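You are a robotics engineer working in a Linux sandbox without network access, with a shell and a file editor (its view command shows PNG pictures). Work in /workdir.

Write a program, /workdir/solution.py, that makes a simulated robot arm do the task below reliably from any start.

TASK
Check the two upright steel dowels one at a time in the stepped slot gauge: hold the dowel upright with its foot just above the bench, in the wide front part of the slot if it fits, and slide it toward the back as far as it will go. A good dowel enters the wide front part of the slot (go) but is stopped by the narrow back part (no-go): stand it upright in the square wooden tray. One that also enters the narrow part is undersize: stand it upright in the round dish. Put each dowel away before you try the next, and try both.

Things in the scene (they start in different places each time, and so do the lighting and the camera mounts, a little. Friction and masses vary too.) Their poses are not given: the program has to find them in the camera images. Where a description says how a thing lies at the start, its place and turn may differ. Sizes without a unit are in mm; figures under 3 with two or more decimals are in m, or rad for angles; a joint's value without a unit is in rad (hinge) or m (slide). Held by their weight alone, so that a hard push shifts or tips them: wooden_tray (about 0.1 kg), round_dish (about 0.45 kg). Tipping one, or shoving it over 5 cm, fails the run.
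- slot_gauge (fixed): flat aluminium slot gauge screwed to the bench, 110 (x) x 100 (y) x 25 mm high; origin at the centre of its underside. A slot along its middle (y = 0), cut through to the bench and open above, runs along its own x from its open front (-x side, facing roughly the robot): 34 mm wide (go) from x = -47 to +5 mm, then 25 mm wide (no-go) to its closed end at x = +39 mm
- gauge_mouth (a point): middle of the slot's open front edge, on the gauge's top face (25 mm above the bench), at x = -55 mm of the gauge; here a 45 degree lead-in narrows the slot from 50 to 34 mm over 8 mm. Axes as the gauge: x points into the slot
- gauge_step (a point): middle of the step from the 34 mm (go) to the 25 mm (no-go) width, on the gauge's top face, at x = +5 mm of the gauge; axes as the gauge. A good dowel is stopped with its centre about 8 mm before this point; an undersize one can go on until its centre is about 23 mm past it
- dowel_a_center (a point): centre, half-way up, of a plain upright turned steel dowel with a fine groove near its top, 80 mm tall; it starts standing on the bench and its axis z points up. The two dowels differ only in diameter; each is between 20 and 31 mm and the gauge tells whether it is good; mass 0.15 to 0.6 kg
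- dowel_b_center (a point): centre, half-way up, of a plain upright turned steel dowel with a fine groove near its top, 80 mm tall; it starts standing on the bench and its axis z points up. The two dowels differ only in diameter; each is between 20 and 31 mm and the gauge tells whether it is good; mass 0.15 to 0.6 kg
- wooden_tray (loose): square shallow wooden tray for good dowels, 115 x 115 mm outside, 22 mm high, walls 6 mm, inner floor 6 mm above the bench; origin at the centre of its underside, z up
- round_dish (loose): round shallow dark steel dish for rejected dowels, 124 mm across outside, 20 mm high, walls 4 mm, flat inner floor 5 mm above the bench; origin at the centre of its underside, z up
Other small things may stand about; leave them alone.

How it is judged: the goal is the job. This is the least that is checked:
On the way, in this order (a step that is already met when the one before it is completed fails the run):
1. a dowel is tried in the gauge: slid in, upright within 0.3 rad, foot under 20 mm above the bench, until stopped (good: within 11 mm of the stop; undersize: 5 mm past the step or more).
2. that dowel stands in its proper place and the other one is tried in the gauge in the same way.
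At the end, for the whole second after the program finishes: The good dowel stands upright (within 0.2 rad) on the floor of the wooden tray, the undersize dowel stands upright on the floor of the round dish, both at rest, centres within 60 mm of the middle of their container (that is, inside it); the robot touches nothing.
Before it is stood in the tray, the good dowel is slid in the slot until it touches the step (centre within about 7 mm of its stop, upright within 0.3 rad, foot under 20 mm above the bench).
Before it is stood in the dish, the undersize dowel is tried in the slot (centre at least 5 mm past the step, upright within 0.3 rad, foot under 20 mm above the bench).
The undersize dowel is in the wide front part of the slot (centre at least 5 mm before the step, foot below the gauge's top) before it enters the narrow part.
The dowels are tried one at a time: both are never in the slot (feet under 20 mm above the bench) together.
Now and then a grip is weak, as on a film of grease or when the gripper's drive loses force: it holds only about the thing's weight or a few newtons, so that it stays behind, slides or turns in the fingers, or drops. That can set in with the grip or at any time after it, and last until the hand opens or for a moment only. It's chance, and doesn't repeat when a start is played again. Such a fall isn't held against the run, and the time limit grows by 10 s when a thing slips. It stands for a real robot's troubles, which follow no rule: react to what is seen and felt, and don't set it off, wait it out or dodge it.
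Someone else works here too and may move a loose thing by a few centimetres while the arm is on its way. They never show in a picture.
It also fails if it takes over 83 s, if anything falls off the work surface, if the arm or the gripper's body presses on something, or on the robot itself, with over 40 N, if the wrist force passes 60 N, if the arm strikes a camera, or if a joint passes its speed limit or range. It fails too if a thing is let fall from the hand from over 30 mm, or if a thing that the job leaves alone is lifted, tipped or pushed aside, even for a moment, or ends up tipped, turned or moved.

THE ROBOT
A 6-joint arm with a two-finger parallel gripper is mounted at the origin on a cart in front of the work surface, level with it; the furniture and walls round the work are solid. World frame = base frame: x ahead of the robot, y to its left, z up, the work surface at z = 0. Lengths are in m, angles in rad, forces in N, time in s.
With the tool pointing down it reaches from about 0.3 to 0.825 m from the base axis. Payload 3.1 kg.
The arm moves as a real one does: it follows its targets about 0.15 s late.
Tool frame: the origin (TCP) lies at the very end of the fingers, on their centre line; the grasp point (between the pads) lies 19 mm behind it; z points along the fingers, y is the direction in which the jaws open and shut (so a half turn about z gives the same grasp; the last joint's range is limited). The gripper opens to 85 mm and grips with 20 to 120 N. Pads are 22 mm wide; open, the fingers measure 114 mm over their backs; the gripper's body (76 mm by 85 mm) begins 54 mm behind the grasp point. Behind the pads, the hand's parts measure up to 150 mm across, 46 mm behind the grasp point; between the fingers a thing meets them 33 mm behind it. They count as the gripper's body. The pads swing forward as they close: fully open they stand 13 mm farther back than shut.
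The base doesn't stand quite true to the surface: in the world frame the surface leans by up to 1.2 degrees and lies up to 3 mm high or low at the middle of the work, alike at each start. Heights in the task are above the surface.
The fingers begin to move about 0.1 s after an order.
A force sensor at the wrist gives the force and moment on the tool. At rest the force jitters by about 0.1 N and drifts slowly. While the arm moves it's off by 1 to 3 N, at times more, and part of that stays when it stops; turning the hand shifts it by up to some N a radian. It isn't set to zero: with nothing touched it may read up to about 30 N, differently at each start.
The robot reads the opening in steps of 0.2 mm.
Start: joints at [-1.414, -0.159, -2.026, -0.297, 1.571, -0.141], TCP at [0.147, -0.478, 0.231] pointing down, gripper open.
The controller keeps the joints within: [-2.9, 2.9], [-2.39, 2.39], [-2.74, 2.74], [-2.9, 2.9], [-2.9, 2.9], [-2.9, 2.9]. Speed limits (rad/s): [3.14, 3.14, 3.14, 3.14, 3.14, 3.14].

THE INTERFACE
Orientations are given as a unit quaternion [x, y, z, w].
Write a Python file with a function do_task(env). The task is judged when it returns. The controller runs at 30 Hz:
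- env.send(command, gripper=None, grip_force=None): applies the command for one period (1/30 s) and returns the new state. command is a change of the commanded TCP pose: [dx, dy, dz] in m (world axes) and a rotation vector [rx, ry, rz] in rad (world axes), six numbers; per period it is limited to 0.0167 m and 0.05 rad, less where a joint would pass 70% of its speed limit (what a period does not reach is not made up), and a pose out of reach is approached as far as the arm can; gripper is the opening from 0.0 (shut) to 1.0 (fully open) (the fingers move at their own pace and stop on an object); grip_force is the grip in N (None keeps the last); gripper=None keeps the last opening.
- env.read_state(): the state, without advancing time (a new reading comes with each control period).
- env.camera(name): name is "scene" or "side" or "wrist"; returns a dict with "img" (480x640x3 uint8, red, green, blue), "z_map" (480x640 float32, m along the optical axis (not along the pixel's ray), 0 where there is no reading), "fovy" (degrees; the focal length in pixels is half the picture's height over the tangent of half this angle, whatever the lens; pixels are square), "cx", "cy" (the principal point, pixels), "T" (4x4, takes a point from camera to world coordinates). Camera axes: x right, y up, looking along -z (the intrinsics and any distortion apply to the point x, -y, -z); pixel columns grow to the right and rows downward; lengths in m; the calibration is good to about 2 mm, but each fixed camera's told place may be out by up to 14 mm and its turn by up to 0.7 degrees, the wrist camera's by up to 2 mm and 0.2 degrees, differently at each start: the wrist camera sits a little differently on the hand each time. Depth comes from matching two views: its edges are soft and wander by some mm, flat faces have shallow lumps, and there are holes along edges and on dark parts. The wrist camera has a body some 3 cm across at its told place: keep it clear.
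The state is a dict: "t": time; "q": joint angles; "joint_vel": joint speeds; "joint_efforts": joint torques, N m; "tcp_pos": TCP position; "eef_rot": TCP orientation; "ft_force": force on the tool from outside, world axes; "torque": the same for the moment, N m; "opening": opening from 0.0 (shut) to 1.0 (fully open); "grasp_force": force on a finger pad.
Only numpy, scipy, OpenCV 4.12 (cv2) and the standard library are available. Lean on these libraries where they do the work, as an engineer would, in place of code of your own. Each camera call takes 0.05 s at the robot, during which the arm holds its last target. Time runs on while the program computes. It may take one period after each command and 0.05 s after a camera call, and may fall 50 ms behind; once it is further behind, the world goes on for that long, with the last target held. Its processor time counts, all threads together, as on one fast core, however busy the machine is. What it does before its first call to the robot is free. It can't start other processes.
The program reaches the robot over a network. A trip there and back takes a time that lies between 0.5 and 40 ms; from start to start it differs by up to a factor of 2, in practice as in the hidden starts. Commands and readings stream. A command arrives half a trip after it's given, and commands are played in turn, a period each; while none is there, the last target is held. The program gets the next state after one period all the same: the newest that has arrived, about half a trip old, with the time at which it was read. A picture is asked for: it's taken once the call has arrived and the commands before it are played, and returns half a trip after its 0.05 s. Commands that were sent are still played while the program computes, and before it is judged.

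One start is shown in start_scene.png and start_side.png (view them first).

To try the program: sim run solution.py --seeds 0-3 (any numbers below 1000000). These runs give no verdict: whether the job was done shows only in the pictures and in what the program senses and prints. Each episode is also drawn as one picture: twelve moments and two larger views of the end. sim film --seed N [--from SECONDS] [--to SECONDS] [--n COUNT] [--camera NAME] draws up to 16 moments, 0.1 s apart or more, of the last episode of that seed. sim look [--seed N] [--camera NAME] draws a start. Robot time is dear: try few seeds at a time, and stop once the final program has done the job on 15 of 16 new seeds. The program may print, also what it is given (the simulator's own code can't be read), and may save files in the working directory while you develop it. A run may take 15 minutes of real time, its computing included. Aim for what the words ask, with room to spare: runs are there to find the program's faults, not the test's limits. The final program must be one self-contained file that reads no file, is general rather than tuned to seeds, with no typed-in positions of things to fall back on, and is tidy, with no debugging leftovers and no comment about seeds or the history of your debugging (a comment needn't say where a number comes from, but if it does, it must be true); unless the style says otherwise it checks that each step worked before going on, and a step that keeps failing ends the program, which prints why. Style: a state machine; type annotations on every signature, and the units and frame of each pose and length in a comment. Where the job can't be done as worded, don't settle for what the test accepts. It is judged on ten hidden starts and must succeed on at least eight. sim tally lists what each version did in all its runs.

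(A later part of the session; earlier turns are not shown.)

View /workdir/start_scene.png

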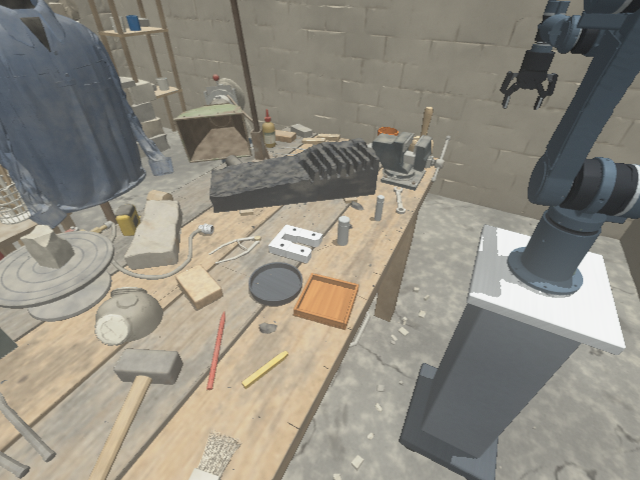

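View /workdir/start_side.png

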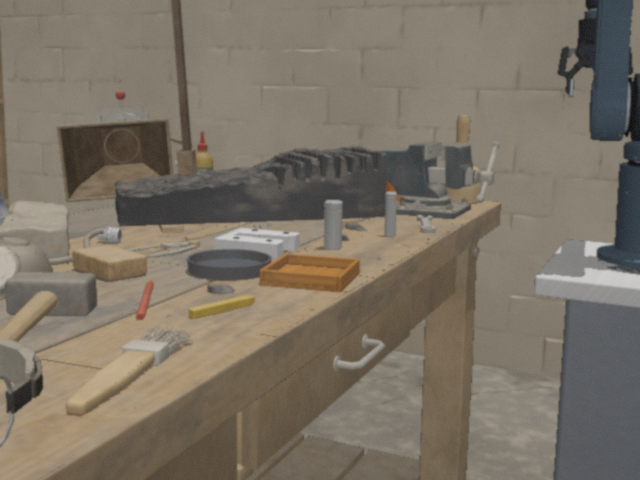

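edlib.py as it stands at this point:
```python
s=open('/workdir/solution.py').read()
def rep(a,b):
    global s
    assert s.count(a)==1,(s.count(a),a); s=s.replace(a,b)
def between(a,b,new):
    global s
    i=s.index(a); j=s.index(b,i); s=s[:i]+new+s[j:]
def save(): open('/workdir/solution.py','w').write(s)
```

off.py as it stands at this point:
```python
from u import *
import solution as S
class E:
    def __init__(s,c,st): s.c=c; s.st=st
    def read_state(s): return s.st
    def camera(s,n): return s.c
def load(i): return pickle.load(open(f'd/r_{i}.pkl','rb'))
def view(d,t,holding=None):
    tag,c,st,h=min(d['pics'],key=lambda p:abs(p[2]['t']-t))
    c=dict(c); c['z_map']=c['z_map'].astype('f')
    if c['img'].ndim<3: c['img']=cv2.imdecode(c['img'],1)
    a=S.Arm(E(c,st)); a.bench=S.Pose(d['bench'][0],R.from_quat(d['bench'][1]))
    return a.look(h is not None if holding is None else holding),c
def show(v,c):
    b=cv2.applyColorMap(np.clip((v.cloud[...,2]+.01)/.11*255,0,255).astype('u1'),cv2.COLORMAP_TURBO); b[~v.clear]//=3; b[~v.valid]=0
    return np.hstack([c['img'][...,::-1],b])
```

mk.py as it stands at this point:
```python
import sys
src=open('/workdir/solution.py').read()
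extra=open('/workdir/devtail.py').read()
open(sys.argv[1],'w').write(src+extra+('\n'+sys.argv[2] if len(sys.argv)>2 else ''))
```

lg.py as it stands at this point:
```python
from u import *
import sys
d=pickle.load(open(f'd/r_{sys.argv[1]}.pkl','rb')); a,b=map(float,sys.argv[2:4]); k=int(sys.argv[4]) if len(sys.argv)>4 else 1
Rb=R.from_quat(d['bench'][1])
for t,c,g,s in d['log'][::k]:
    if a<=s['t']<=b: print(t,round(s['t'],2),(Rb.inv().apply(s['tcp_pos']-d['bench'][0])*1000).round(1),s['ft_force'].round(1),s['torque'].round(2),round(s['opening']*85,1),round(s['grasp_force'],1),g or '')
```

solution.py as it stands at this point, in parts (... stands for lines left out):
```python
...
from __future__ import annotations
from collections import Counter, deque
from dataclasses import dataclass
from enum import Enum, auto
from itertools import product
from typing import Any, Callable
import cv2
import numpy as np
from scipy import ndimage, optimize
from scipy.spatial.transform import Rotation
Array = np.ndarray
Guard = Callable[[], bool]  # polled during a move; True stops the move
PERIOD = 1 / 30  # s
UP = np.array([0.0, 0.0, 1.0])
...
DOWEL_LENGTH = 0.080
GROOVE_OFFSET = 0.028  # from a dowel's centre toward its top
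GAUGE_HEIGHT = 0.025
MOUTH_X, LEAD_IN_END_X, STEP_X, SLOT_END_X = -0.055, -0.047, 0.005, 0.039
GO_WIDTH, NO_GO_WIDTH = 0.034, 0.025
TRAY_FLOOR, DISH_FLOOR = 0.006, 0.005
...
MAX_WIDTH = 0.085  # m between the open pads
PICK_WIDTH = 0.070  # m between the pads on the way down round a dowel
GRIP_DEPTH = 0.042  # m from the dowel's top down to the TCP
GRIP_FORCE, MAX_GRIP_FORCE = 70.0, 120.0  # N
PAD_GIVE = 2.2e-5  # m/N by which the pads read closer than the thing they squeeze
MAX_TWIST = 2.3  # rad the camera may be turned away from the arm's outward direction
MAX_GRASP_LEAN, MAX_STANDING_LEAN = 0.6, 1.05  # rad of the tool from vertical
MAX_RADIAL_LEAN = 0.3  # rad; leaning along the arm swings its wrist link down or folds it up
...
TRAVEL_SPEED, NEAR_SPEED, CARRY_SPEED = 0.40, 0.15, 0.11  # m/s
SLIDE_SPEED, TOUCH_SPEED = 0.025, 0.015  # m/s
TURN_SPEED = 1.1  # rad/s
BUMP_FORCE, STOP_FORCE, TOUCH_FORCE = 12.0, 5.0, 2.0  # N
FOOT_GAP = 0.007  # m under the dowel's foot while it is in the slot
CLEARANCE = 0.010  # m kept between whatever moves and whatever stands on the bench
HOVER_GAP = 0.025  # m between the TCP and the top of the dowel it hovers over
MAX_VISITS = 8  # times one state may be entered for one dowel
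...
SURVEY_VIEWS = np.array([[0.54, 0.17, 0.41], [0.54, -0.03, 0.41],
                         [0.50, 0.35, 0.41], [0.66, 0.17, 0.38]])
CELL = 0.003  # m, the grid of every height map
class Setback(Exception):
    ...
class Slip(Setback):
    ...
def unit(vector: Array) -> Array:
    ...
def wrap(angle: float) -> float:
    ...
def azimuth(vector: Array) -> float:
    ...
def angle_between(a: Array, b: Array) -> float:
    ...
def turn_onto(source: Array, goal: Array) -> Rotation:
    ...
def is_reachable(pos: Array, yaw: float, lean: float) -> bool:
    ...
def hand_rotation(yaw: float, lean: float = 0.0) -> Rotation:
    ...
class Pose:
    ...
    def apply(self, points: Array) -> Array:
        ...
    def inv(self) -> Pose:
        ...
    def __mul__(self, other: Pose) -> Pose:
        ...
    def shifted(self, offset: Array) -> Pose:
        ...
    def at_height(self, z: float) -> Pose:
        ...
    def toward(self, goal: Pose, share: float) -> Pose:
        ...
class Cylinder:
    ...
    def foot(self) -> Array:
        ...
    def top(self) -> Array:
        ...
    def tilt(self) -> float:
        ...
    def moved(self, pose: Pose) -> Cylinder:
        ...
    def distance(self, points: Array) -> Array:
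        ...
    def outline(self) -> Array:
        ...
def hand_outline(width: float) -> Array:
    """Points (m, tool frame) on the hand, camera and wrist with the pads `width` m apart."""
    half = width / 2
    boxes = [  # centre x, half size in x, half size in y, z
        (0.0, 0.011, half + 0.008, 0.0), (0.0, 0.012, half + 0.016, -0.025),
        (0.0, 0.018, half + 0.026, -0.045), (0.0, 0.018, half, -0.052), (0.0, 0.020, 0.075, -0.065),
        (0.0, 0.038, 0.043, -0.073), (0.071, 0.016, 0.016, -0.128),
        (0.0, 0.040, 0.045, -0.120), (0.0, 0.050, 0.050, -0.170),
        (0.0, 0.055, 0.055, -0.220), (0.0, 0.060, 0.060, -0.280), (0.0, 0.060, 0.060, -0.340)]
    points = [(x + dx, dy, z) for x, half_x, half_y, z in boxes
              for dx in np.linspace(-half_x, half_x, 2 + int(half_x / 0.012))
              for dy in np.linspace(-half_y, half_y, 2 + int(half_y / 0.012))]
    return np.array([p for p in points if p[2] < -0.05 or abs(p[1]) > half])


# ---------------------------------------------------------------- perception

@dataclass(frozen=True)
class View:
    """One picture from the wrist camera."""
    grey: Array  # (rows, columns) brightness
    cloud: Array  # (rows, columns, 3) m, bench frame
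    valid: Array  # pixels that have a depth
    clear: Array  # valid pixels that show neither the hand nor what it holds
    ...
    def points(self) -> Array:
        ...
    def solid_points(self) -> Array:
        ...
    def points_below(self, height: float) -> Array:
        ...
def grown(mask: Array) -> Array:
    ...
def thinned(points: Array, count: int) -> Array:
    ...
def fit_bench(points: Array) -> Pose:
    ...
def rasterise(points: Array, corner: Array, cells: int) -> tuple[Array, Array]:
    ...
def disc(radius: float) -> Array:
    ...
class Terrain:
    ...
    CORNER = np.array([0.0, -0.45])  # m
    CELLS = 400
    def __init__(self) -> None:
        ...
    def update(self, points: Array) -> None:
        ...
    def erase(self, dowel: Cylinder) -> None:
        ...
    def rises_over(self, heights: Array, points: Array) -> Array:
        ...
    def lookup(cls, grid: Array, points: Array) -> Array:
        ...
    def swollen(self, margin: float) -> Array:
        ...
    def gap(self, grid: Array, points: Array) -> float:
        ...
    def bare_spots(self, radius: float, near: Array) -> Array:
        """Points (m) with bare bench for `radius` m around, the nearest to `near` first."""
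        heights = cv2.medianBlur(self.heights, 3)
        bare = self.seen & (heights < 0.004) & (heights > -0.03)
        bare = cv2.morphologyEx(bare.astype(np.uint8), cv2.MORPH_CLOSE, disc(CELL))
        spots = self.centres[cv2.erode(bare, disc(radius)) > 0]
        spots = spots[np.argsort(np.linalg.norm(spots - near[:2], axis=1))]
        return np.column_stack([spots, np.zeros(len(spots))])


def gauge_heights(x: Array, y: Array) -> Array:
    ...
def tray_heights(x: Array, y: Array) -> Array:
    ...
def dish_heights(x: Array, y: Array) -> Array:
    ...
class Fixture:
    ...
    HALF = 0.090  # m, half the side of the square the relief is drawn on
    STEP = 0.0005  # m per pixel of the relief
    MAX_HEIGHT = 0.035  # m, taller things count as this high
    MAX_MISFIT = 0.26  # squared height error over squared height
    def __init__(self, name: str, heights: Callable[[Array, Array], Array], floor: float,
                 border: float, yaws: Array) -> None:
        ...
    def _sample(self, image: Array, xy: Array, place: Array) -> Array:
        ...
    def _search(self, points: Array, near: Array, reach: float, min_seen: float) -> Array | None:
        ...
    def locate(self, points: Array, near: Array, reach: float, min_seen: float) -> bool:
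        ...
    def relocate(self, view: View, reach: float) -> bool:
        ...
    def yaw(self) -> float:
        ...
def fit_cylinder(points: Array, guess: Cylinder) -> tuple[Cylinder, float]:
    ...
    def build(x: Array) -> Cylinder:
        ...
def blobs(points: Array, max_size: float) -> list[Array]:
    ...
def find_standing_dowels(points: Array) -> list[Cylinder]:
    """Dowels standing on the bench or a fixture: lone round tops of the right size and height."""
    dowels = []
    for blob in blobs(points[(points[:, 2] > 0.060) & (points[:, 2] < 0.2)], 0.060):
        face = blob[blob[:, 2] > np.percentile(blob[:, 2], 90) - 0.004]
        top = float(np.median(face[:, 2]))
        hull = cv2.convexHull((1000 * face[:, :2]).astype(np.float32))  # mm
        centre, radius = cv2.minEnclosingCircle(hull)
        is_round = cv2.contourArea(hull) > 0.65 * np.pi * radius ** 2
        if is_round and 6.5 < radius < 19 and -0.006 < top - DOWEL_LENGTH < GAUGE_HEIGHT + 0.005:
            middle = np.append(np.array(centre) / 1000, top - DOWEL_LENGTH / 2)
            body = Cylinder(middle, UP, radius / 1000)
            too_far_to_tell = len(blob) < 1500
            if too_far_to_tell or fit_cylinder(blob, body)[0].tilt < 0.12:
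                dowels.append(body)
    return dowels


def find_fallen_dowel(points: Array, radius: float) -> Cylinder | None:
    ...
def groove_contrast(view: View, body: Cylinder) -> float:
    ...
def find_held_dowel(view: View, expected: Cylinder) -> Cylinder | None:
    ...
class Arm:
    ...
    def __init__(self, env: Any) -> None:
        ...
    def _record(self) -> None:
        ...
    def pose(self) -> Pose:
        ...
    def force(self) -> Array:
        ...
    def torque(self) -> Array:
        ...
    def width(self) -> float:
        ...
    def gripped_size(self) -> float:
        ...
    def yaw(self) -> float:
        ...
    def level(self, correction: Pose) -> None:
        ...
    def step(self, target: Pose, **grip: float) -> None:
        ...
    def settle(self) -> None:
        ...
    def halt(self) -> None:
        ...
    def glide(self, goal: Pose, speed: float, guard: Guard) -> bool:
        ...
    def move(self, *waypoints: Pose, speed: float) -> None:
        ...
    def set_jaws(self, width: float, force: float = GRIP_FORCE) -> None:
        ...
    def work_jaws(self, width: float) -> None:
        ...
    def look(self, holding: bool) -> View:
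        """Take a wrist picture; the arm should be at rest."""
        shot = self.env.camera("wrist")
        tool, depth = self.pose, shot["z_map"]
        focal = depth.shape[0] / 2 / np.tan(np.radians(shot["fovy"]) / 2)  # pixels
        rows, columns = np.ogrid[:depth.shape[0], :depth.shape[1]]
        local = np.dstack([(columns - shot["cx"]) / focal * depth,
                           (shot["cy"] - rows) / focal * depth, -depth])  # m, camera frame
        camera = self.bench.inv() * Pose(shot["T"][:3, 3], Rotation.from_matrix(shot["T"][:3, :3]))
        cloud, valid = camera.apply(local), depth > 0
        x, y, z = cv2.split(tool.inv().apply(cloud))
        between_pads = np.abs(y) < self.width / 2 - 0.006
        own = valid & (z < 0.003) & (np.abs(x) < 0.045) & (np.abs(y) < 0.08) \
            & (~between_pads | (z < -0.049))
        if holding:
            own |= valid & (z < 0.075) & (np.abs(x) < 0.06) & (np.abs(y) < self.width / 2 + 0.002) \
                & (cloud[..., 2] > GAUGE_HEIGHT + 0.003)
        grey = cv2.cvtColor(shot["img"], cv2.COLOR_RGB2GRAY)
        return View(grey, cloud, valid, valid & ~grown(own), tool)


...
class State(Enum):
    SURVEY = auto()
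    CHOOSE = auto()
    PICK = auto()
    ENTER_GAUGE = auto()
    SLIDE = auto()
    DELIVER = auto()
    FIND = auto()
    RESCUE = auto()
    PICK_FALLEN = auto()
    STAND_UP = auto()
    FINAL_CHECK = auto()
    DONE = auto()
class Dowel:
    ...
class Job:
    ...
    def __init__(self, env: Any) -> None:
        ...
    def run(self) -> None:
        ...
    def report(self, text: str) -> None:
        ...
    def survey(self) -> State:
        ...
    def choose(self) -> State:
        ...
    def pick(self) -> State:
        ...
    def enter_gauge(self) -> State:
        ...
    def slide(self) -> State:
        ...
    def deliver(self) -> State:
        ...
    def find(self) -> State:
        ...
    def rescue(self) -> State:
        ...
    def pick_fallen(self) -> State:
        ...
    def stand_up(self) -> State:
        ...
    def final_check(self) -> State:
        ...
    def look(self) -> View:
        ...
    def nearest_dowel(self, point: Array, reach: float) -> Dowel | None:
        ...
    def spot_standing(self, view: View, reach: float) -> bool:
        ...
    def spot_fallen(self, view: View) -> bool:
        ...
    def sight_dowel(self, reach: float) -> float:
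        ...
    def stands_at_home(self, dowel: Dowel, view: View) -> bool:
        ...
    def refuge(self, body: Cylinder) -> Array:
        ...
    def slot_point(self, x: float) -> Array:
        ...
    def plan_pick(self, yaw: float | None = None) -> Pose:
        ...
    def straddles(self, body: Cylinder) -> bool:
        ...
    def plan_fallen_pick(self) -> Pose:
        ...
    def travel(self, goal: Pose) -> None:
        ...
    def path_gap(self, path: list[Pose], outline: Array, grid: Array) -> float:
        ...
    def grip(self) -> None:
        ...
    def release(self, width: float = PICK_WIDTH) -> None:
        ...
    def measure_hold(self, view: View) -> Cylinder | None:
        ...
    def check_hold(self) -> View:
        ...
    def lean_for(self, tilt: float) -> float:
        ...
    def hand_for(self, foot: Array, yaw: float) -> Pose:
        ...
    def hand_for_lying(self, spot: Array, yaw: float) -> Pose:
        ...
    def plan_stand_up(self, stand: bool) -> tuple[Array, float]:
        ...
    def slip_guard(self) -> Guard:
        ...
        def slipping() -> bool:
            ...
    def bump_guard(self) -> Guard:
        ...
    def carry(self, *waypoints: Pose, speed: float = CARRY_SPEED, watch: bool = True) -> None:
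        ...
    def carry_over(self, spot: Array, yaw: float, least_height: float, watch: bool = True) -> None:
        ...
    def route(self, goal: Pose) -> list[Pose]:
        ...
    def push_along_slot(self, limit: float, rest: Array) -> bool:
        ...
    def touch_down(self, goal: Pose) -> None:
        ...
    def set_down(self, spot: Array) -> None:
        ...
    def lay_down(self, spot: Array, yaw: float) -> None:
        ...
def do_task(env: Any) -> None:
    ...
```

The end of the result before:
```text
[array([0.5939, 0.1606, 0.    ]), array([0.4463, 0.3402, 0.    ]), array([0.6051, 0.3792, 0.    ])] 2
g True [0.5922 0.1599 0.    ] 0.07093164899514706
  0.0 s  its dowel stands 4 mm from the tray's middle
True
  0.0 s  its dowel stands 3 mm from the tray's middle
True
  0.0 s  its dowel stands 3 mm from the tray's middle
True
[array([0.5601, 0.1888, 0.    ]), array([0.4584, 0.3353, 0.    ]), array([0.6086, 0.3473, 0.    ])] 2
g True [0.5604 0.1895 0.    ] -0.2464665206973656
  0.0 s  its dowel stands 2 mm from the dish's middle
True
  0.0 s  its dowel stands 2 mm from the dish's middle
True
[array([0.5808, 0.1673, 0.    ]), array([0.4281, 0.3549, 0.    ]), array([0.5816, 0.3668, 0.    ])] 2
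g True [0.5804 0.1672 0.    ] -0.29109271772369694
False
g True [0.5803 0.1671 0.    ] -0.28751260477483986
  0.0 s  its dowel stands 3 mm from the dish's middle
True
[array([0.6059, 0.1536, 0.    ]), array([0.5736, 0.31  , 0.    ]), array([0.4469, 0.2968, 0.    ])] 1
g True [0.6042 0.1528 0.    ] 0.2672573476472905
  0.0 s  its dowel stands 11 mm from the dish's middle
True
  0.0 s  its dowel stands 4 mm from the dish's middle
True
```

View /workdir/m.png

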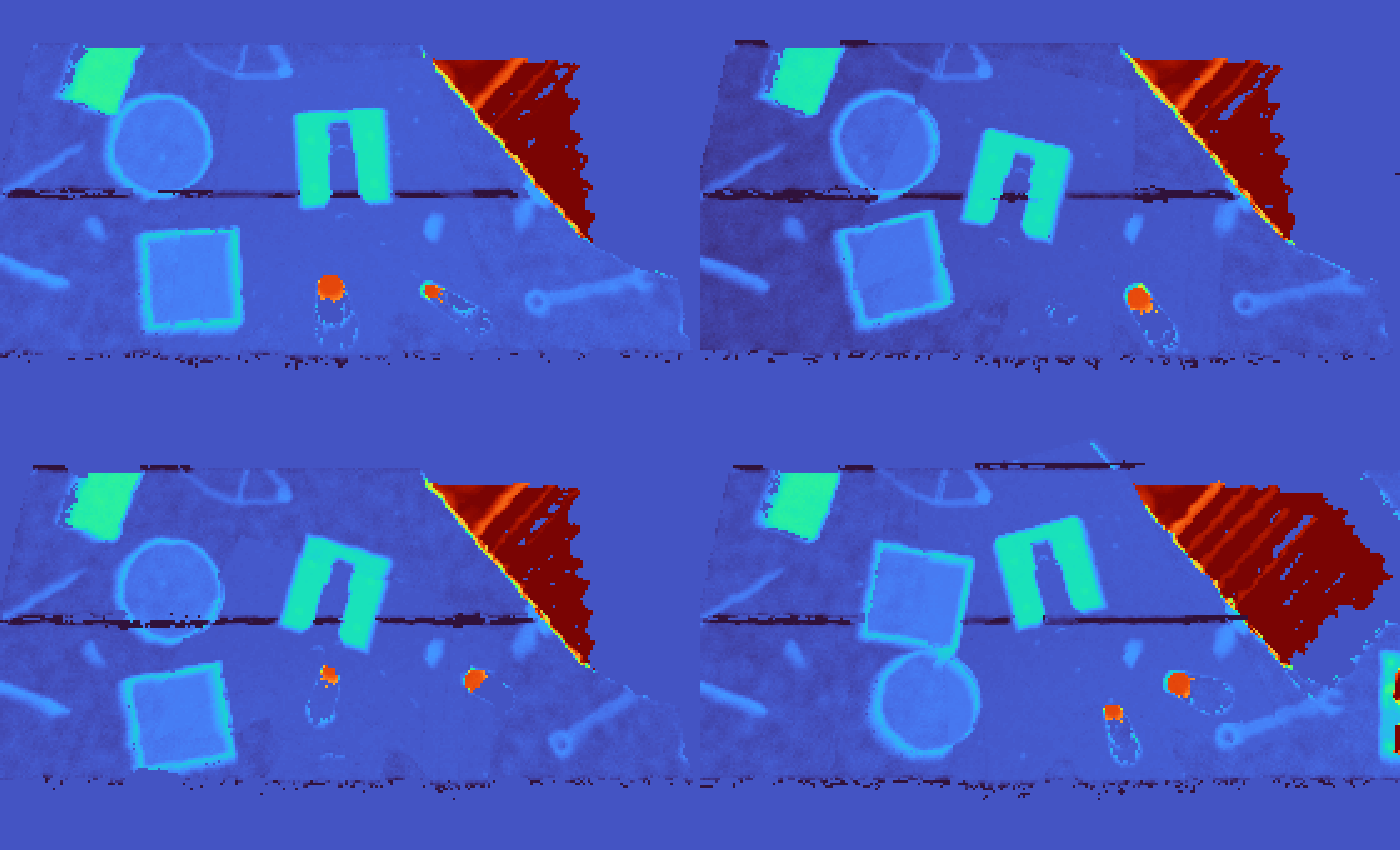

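```bash
cd /workdir; cat > ed.py <<'E'
from edlib import *
rep("        return View(grey, cloud, valid, valid & ~grown(own), tool)","        return View(grey, cloud, valid, valid & ~grown(own) & (cloud[..., 2] > -0.03), tool)")
rep("valid pixels that show neither the hand nor what it holds","valid pixels, less the hand, what it holds and what lies below the bench")
rep("(heights < 0.004) & (heights > -0.03)","(heights < 0.004)")
save()
E
python3 ed.py; cat > a10.py <<'E'
from off import *
for i in (1,2,3,4):
  v,c=view(load(i),2.8); p=v.points
  for b in S.blobs(p[(p[:,2]>.06)&(p[:,2]<.2)],.06):
    for dz in (.004,.007,.010):
        f=b[b[:,2]>np.percentile(b[:,2],90)-dz]; h=cv2.convexHull((1000*f[:,:2]).astype('f')); c,r=cv2.minEnclosingCircle(h)
        print(i,len(b),dz,np.array(c),round(r,1),round(cv2.contourArea(h)/np.pi/r/r,2),np.median(f[:,2]).round(4))
E
python3 a10.py
```

```text
1 553 0.004 [442.0126 173.8174] 14.0 0.74 0.0806
1 553 0.007 [441.1892 173.2302] 15.3 0.74 0.0804
1 553 0.01 [441.0124 174.4269] 16.1 0.72 0.0802
1 286 0.004 [445.3197  34.6121] 9.0 0.73 0.0806
1 286 0.007 [445.0951  33.3255] 10.5 0.69 0.0802
1 286 0.01 [443.9162  33.0966] 11.4 0.66 0.0798
2 539 0.004 [424.2199  45.5995] 13.3 0.79 0.0796
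2 539 0.007 [422.5658  45.2786] 14.2 0.82 0.0793
2 539 0.01 [422.1863  44.3823] 15.1 0.81 0.0791
2 269 0.004 [447.779  131.9525] 8.7 0.77 0.0785
2 269 0.007 [447.3039 131.6746] 9.4 0.85 0.0781
2 269 0.01 [447.0201 131.507 ] 9.9 0.85 0.0776
3 218 0.004 [455.0712 151.6494] 7.7 0.69 0.0796
3 218 0.007 [454.1478 152.0946] 9.0 0.66 0.0791
3 218 0.01 [453.7683 151.9568] 9.7 0.69 0.0786
3 611 0.004 [474.939    4.2135] 13.7 0.83 0.08
3 611 0.007 [475.0983   3.6266] 14.5 0.81 0.0798
3 611 0.01 [473.61     3.2416] 15.7 0.81 0.0795
4 295 0.004 [441.9319  75.911 ] 10.2 0.58 0.0805
4 295 0.007 [441.9693  77.031 ] 10.6 0.68 0.0799
4 295 0.01 [440.7389  75.5397] 12.1 0.63 0.0795
4 652 0.004 [471.5107  -0.3794] 14.4 0.78 0.0806
4 652 0.007 [470.1589  -0.3603] 15.8 0.76 0.0803
4 652 0.01 [471.3414  -0.832 ] 17.0 0.75 0.0801
```

```bash
cd /workdir; cat > ed.py <<'E'
from edlib import *
between("        is_round =","    return dowels",'''        if not (6.0 < radius < 19.0 and -0.006 < top - DOWEL_LENGTH < GAUGE_HEIGHT + 0.005):
            continue
        body = Cylinder(np.append(np.array(centre) / 1000, top - DOWEL_LENGTH / 2), UP, radius / 1000)
        roundness = cv2.contourArea(hull) / (np.pi * radius ** 2)
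        if len(blob) < 1500:  # too far off to judge its shape closely
            if roundness > 0.4:
                dowels.append(body)
        elif roundness > 0.65 and fit_cylinder(blob, body)[0].tilt < 0.12:
            dowels.append(body)
''')
save()
E
python3 ed.py; mkdir -p old; mv d/r_* old/; python3 mk.py dev.py; sim run dev.py --seeds 1-2
```

```text
seed 1: ran (44.37 s, 1.6 s of it while the program computed)
  peaks (forces smoothed over 0.04 s; joint_speed as a share of its limit): {'wrist_N': 25.34, 'joint_speed': 0.42}
  printed:
      8.1 s  holding a dowel 20.8 mm across, 1.7 N
     15.9 s  stopped +23.5 mm from the step: undersize
     22.9 s  its dowel stands 3 mm from the dish's middle
     27.3 s  holding a dowel 30.1 mm across, 4.3 N
     34.4 s  stopped -8.0 mm from the step: good
     41.0 s  its dowel stands 4 mm from the tray's middle
     42.8 s  its dowel stands 6 mm from the dish's middle
     42.8 s  its dowel stands 3 mm from the tray's middle
     42.8 s  both dowels are tried and stand where they belong
    survey@0.0 choose@2.9 pick@2.9 enter_gauge@8.1 slide@10.2 deliver@16.9 (halt 22.0) find@22.8 choose@22.9 pick@22.9 enter_gauge@27.3 slide@30.3 deliver@35.3 (halt 40.2) find@41.0 choose@41.0 final_check@41.0
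    gauge (array([0.604, 0.153]), 0.27) [array([0.574, 0.308]), array([0.446, 0.295])]
    /workdir/d/r_0.pkl
seed 2: ran (46.29 s, 1.48 s of it while the program computed)
  peaks (forces smoothed over 0.04 s; joint_speed as a share of its limit): {'wrist_N': 19.65, 'joint_speed': 0.41}; upsets: ['dowel_a was moved 19 mm at 4.3 s']
  printed:
      8.9 s  holding a dowel 20.8 mm across, 2.5 N
     16.7 s  stopped +24.0 mm from the step: undersize
     22.9 s  its dowel stands 2 mm from the dish's middle
     27.8 s  holding a dowel 30.1 mm across, 5.1 N
     34.7 s  stopped -8.4 mm from the step: good
     43.0 s  its dowel stands 3 mm from the tray's middle
     44.7 s  its dowel stands 1 mm from the dish's middle
     44.7 s  its dowel stands 5 mm from the tray's middle
     44.7 s  both dowels are tried and stand where they belong
    survey@0.0 choose@2.9 pick@2.9 enter_gauge@8.9 slide@10.9 deliver@17.5 (halt 22.1) find@22.9 choose@22.9 pick@22.9 enter_gauge@27.8 slide@31.3 deliver@35.5 (halt 40.2) find@41.0 choose@43.0 final_check@43.0
    gauge (array([0.561, 0.189]), -0.25) [array([0.458, 0.334]), array([0.608, 0.344])]
    /workdir/d/r_1.pkl
seed 1 drawn, picture: /workdir/pics/film_11_1.png
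seed 2 drawn, picture: /workdir/pics/film_11_2.png
2 run
```

View /workdir/pics/film_11_2.png

```bash
cd /workdir; python3 lg.py 0 8 23 4; python3 -c "
from off import *
d=load(1); cv2.imwrite('m.png',np.vstack([show(*view(d,t)) for t in (40.3,41.0)])); v,c=view(d,41.0); print(S.find_standing_dowels(v.points))
p=v.points
for b in S.blobs(p[(p[:,2]>.06)&(p[:,2]<.2)],.16): print(len(b),np.ptp(b,axis=0))
print([(p[0],round(p[2]['t'],2)) for p in d['pics']])"
```

View /workdir/m.png

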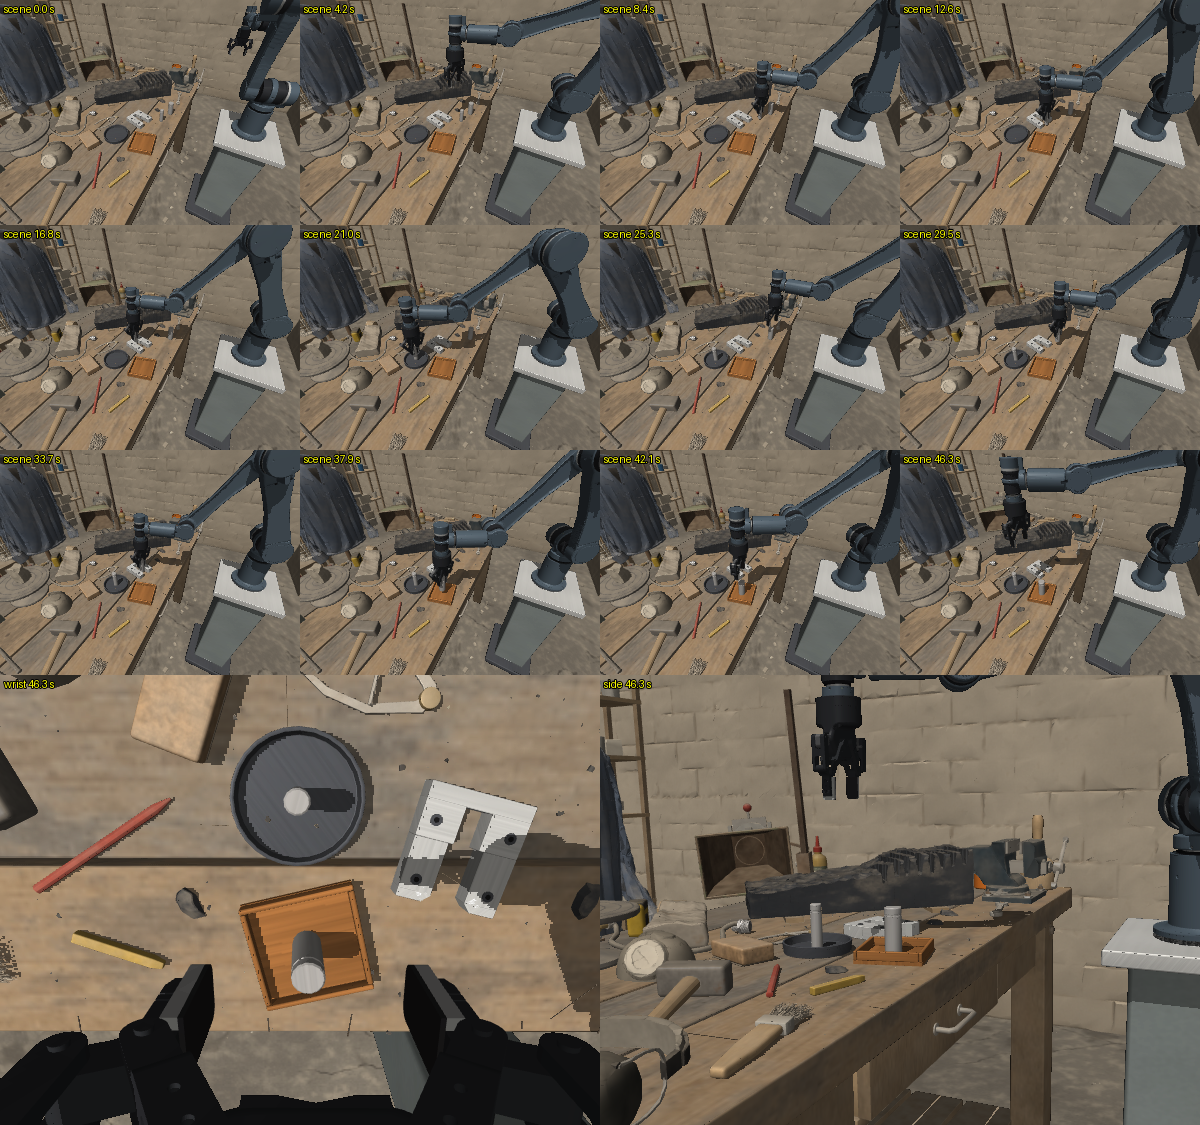

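```text
pick 8.05 [440.4  76.2  49.7] [ 0.8 -3.8 -3.9] [-0.01  0.04 -0.07] 19.3 68.3 
enter_gauge 8.25 [440.7  76.2  50. ] [ 0.9 -3.9 -3.8] [-0.01  0.03 -0.07] 19.3 68.3 
enter_gauge 8.38 [440.7  76.3  50. ] [ 0.6 -4.  -3.6] [-0.02  0.07 -0.07] 19.3 68.3 
enter_gauge 8.52 [442.1  77.   49.4] [ 0.  -3.9 -3.7] [-0.02  0.08 -0.06] 19.3 68.2 
enter_gauge 8.65 [448.8  80.9  49.2] [-0.1 -3.9 -4. ] [-0.03  0.08 -0.07] 19.3 68.2 
enter_gauge 8.78 [460.1  87.6  49.7] [ 1.3 -4.  -4.1] [-0.02  0.04 -0.06] 19.3 68.2 
enter_gauge 8.92 [471.3  95.2  49. ] [-0.5 -3.7 -4.3] [-0.02  0.05 -0.06] 19.3 68.2 
enter_gauge 9.05 [483.3 102.9  48.9] [ 1.5 -4.  -4.4] [-0.02  0.05 -0.07] 19.3 68.2 
enter_gauge 9.18 [495.3 110.7  48.8] [ 0.8 -3.7 -3.6] [-0.02  0.05 -0.07] 19.3 68.2 
enter_gauge 9.32 [507.3 118.4  48.7] [ 0.9 -3.8 -4.2] [-0.01  0.04 -0.06] 19.3 68.2 
enter_gauge 9.45 [518.6 125.7  48.7] [ 0.6 -3.2 -4. ] [-0.    0.02 -0.06] 19.3 68.2 
enter_gauge 9.58 [525.7 130.4  48.4] [ 1.  -3.  -3.2] [ 0.01  0.01 -0.06] 19.3 68.2 
enter_gauge 9.72 [527.9 131.6  48.3] [ 1.  -3.8 -3.7] [-0.01  0.03 -0.06] 19.3 68.2 
enter_gauge 9.85 [528.3 131.8  48.2] [ 0.6 -3.9 -3.6] [-0.01  0.04 -0.07] 19.3 68.2 
enter_gauge 9.98 [528.  131.7  46.9] [ 1.  -3.6 -3.6] [-0.    0.01 -0.06] 19.3 68.3 
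enter_gauge 10.12 [528.  131.7  44.5] [ 1.1 -4.1 -3.3] [-0.01  0.01 -0.06] 19.3 68.3 
enter_gauge 10.25 [528.5 131.7  44.4] [ 1.  -4.  -3.6] [-0.01  0.04 -0.07] 19.3 68.3 
slide 10.62 [529.  131.7  44.7] [ 1.1 -3.8 -3.7] [-0.02  0.04 -0.06] 19.3 68.3 
slide 10.75 [528.8 131.7  43.5] [ 0.3 -3.8 -4.6] [-0.01  0.1  -0.06] 19.3 68.3 
slide 10.88 [534.2 132.9  44.7] [ 0.8 -4.  -3.8] [-0.01  0.04 -0.06] 19.3 68.3 
slide 11.02 [539.6 133.9  44.4] [ 0.6 -4.  -3.8] [-0.01  0.04 -0.06] 19.3 68.3 
slide 11.15 [544.4 134.8  44.4] [ 1.2 -3.9 -4.3] [-0.01  0.02 -0.06] 19.3 68.3 
slide 11.28 [546.2 135.2  44.3] [ 0.8 -3.9 -3.9] [-0.01  0.03 -0.07] 19.3 68.3 
slide 11.42 [546.5 135.3  44.3] [ 0.8 -4.  -4. ] [-0.01  0.04 -0.07] 19.3 68.3 
slide 11.55 [547.4 135.5  44.3] [ 0.6 -4.2 -3.6] [-0.02  0.05 -0.07] 19.3 68.3 
slide 11.68 [550.2 136.2  44.4] [ 0.4 -4.4 -4.1] [-0.02  0.04 -0.07] 19.3 68.3 
slide 11.82 [553.3 137.1  44.3] [ 0.8 -3.8 -3.9] [-0.01  0.04 -0.07] 19.3 68.3 
slide 11.95 [556.5 138.   44.3] [ 1.  -4.2 -3.6] [-0.01  0.03 -0.07] 19.3 68.3 
slide 12.08 [559.7 138.9  44.3] [ 1.1 -4.  -4.4] [-0.02  0.03 -0.06] 19.3 68.3 
slide 12.22 [562.9 139.8  44.3] [ 1.  -3.8 -3.5] [-0.01  0.04 -0.05] 19.3 68.3 
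slide 12.35 [566.1 140.7  44.3] [ 1.  -4.1 -4. ] [-0.02  0.03 -0.07] 19.3 68.3 
slide 12.48 [569.3 141.6  44.3] [ 0.3 -3.8 -3.5] [-0.01  0.04 -0.06] 19.3 68.3 
slide 12.62 [572.5 142.5  44.3] [ 0.9 -3.7 -3.4] [-0.01  0.03 -0.06] 19.3 68.3 
slide 12.75 [575.7 143.3  44.3] [ 0.2 -4.3 -3.3] [-0.01  0.04 -0.07] 19.3 68.3 
slide 12.88 [578.9 144.2  44.3] [ 0.9 -3.9 -3.8] [-0.01  0.03 -0.07] 19.3 68.3 
slide 13.02 [582.2 145.1  44.3] [ 0.5 -4.4 -3.7] [-0.01  0.04 -0.07] 19.3 68.3 
slide 13.15 [585.4 146.   44.3] [ 0.6 -3.6 -3.5] [-0.01  0.03 -0.07] 19.3 68.3 
slide 13.28 [588.6 146.9  44.3] [ 1.1 -3.4 -3.8] [-0.01  0.03 -0.06] 19.3 68.3 
slide 13.42 [591.8 147.8  44.3] [ 0.6 -4.2 -4. ] [-0.01  0.04 -0.06] 19.3 68.3 
slide 13.55 [595.  148.7  44.3] [ 0.7 -3.7 -3.5] [-0.01  0.04 -0.06] 19.3 68.3 
slide 13.68 [598.2 149.5  44.3] [ 1.1 -4.1 -4.1] [-0.    0.04 -0.07] 19.3 68.3 
slide 13.82 [601.4 150.4  44.3] [ 1.2 -4.3 -4.5] [-0.02  0.04 -0.07] 19.3 68.3 
slide 13.95 [604.7 151.2  44.3] [ 0.4 -3.6 -4.2] [-0.01  0.04 -0.06] 19.3 68.3 
slide 14.08 [607.8 152.2  44.3] [ 1.  -3.9 -3.8] [-0.01  0.04 -0.06] 19.3 68.3 
slide 14.22 [611.1 153.   44.3] [ 0.8 -4.  -3.7] [-0.    0.03 -0.07] 19.3 68.3 
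slide 14.35 [612.8 153.5  44.3] [ 0.7 -3.9 -3.8] [-0.    0.03 -0.07] 19.3 68.3 
slide 14.55 [613.2 153.6  44.3] [ 0.5 -3.8 -4. ] [-0.01  0.04 -0.06] 19.3 68.3 
slide 14.68 [614.1 153.9  44.3] [ 0.5 -3.9 -4. ] [-0.01  0.05 -0.06] 19.3 68.3 
slide 14.82 [616.9 154.6  44.3] [ 0.7 -4.  -4. ] [-0.01  0.04 -0.06] 19.3 68.3 
slide 14.95 [620.  155.5  44.3] [ 0.3 -4.1 -4.1] [-0.01  0.04 -0.06] 19.3 68.3 
slide 15.08 [623.1 156.4  44.3] [ 0.8 -4.2 -3.7] [-0.01  0.03 -0.07] 19.3 68.3 
slide 15.22 [626.3 157.3  44.3] [ 0.4 -4.  -4.4] [-0.01  0.04 -0.07] 19.3 68.3 
slide 15.35 [629.6 158.2  44.3] [ 1.  -4.2 -3.9] [-0.01  0.04 -0.07] 19.3 68.3 
slide 15.48 [632.8 159.   44.3] [ 0.7 -4.3 -3.7] [-0.01  0.04 -0.07] 19.3 68.3 
slide 15.62 [634.  159.4  42.2] [-10.3  -7.1  -1.6] [-0.65  2.34 -0.07] 19.3 68.5 
slide 15.75 [634.5 159.6  39.9] [-19.1  -9.    0.5] [-1.17  4.17 -0.08] 19.3 68.7 
slide 15.88 [634.6 159.7  39.2] [-21.6 -10.    1.8] [-1.31  4.67 -0.08] 19.3 68.8 
slide 16.08 [634.6 159.7  39.1] [-22.3 -10.2   2.2] [-1.35  4.83 -0.08] 19.3 68.8 
slide 16.22 [633.  159.6  39.6] [ 0.4 -4.4 -5. ] [-0.06 -0.01 -0.07] 19.3 68.3 
slide 16.35 [628.5 159.9  41.8] [ 0.3 -4.4 -4.1] [-0.11  0.03 -0.07] 19.3 68.4 
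slide 16.48 [626.9 159.4  42.9] [ 0.6 -4.6 -4.1] [-0.1   0.03 -0.07] 19.3 68.3 
slide 16.62 [626.6 159.2  43.9] [ 0.9 -3.8 -3.8] [-0.02  0.06 -0.06] 19.3 68.3 
slide 16.75 [626.6 158.5  44.3] [ 0.5 -3.8 -3.6] [-0.02  0.05 -0.06] 19.3 68.3 
deliver 16.88 [626.6 158.1  44.5] [ 0.7 -3.9 -3.9] [-0.02  0.06 -0.06] 19.3 68.3 
deliver 17.02 [626.7 157.9  45.1] [ 0.7 -3.9 -4.5] [-0.02  0.08 -0.06] 19.3 68.3 
deliver 17.15 [626.5 157.8  51.9] [ 1.2 -3.1 -4.4] [-0.02  0.06 -0.06] 19.3 68.3 
deliver 17.28 [624.4 157.5  61.8] [ 0.6 -4.6 -4.5] [-0.03  0.11 -0.06] 19.3 68.3 
deliver 17.42 [625.7 157.7  71.6] [ 0.8 -4.2 -3.5] [-0.02  0.04 -0.06] 19.3 68.3 
deliver 17.55 [625.5 157.7  73.5] [ 0.8 -3.6 -4.7] [-0.01  0.08 -0.06] 19.3 68.3 
deliver 17.68 [624.4 159.4  77. ] [ 1.3 -4.4 -2.4] [-0.08 -0.04 -0.07] 19.3 68.3 
deliver 17.82 [613.4 167.5  75.1] [ 1.  -3.8 -4.9] [-0.03  0.05 -0.06] 19.3 68.3 
deliver 17.95 [601.8 177.4  74.9] [ 0.8 -3.8 -4.5] [-0.02  0.06 -0.06] 19.3 68.3 
deliver 18.08 [589.9 187.   74.8] [ 1.4 -3.7 -4. ] [-0.01  0.06 -0.06] 19.3 68.3 
deliver 18.22 [578.3 196.2  74.7] [ 1.2 -3.9 -3.2] [-0.    0.06 -0.07] 19.3 68.3 
deliver 18.35 [566.8 204.9  74.7] [ 1.1 -3.6 -3.5] [-0.02  0.06 -0.07] 19.3 68.3 
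deliver 18.48 [555.3 213.8  74.6] [ 0.3 -3.9 -3.4] [-0.02  0.06 -0.06] 19.3 68.3 
deliver 18.62 [543.8 222.6  74.6] [ 0.9 -3.7 -3.8] [-0.01  0.06 -0.07] 19.3 68.3 
deliver 18.75 [532.3 231.6  74.6] [ 0.6 -4.2 -2.9] [-0.02  0.06 -0.06] 19.3 68.3 
deliver 18.88 [520.8 240.5  74.6] [ 0.7 -4.3 -3. ] [-0.02  0.06 -0.07] 19.3 68.3 
deliver 19.02 [509.3 249.5  74.6] [ 0.5 -4.  -3.7] [-0.02  0.05 -0.07] 19.3 68.3 
deliver 19.15 [497.8 258.5  74.6] [ 0.6 -5.  -5. ] [-0.02  0.06 -0.07] 19.3 68.3 
deliver 19.28 [486.3 267.4  74.6] [ 1.7 -4.  -4.5] [-0.02  0.07 -0.06] 19.3 68.3 
deliver 19.42 [474.8 276.4  74.6] [ 1.  -4.  -3.7] [-0.02  0.07 -0.06] 19.3 68.3 
deliver 19.55 [463.5 285.3  74.6] [ 0.7 -4.1 -4.4] [-0.01  0.07 -0.07] 19.3 68.3 
deliver 19.68 [453.9 292.9  74.5] [-0.6 -4.3 -3.7] [-0.01  0.08 -0.07] 19.3 68.3 
deliver 19.82 [448.3 298.   74.5] [ 1.1 -4.2 -3.9] [ 0.    0.08 -0.07] 19.3 68.3 
deliver 19.95 [446.4 300.1  74.5] [ 0.6 -3.7 -3.9] [ 0.01  0.09 -0.07] 19.3 68.3 
deliver 20.28 [447.5 298.3  74.5] [ 0.6 -3.9 -4. ] [-0.02  0.07 -0.07] 19.3 68.3 
deliver 20.42 [448.  297.4  74.4] [ 0.8 -3.7 -4.4] [-0.02  0.07 -0.06] 19.3 68.3 
deliver 20.55 [449.2 297.3  75.2] [ 0.6 -4.2 -3.2] [-0.04  0.08 -0.06] 19.3 68.3 
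deliver 20.68 [449.2 296.5  69.8] [ 0.3 -4.3 -3.2] [-0.01  0.07 -0.07] 19.3 68.4 
deliver 20.82 [448.7 295.4  61.7] [ 0.6 -4.3 -4. ] [-0.01  0.06 -0.06] 19.3 68.3 
deliver 20.95 [448.4 294.5  54. ] [ 0.7 -4.2 -4.4] [-0.01  0.05 -0.06] 19.3 68.3 
deliver 21.08 [448.2 293.9  49.2] [ 0.5 -4.3 -4.2] [-0.    0.05 -0.06] 19.3 68.3 
deliver 21.22 [448.4 293.8  47.9] [ 0.9 -4.1 -4. ] [-0.02  0.04 -0.07] 19.3 68.3 
deliver 21.35 [448.4 293.8  47.6] [ 0.8 -3.9 -3.9] [-0.01  0.05 -0.06] 19.3 68.3 
deliver 21.48 [448.3 293.9  47.5] [ 0.9 -3.9 -3.9] [-0.02  0.05 -0.08] 19.3 68.3 
deliver 21.62 [448.3 293.9  47. ] [ 0.7 -4.1 -3.7] [-0.02  0.04 -0.07] 19.3 68.3 
deliver 21.75 [448.3 293.9  45.5] [ 0.8 -4.1 -3.7] [-0.01  0.05 -0.06] 19.3 68.3 
deliver 21.88 [448.2 293.9  43.7] [ 0.6 -4.  -3.7] [-0.01  0.04 -0.06] 19.3 68.3 
deliver 22.02 [449.2 294.4  43.1] [-1.  -4.7  4.3] [-0.18  0.42 -0.07] 19.3 68.9 
deliver 22.15 [449.8 294.7  43.1] [-1.5 -5.1  7.8] [-0.29  0.57 -0.06] 19.3 69.4 
deliver 22.35 [449.7 294.7  42.9] [ 0.4 -3.7  2. ] [-0.01  0.07 -0.06] 20.7 7.7 
deliver 22.48 [449.4 294.4  42.4] [ 0.9 -4.2 -1.3] [-0.    0.04 -0.07] 40.0 0.0 
deliver 22.62 [449.1 294.3  42.1] [ 0.5 -4.2 -2.5] [-0.03  0.08 -0.06] 59.7 0.0 
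deliver 22.75 [448.9 294.1  41.8] [ 0.8 -4.1 -2.4] [-0.02  0.06 -0.06] 70.0 0.0 
pick 22.95 [448.8 294.1  41.8] [ 1.  -3.6 -1.4] [-0.01  0.04 -0.06] 70.0 0.0 {'gripper': 0.823529411764706, 'grip_force': 70.0}
[]
12153 [0.0517 0.0369 0.0298]
[('survey', 2.86), ('survey', 2.86), ('pick', 5.17), ('pick', 5.97), ('pick', 7.27), ('pick', 8.87), ('enter_gauge', 10.93), ('slide', 15.28), ('slide', 16.71), ('deliver', 20.07), ('deliver', 22.24), ('find', 22.94), ('pick', 25.12), ('pick', 26.32), ('pick', 27.82), ('enter_gauge', 31.29), ('slide', 34.68), ('deliver', 38.05), ('deliver', 40.29), ('find', 41.01), ('find', 43.02), ('final_check', 44.7)]
```

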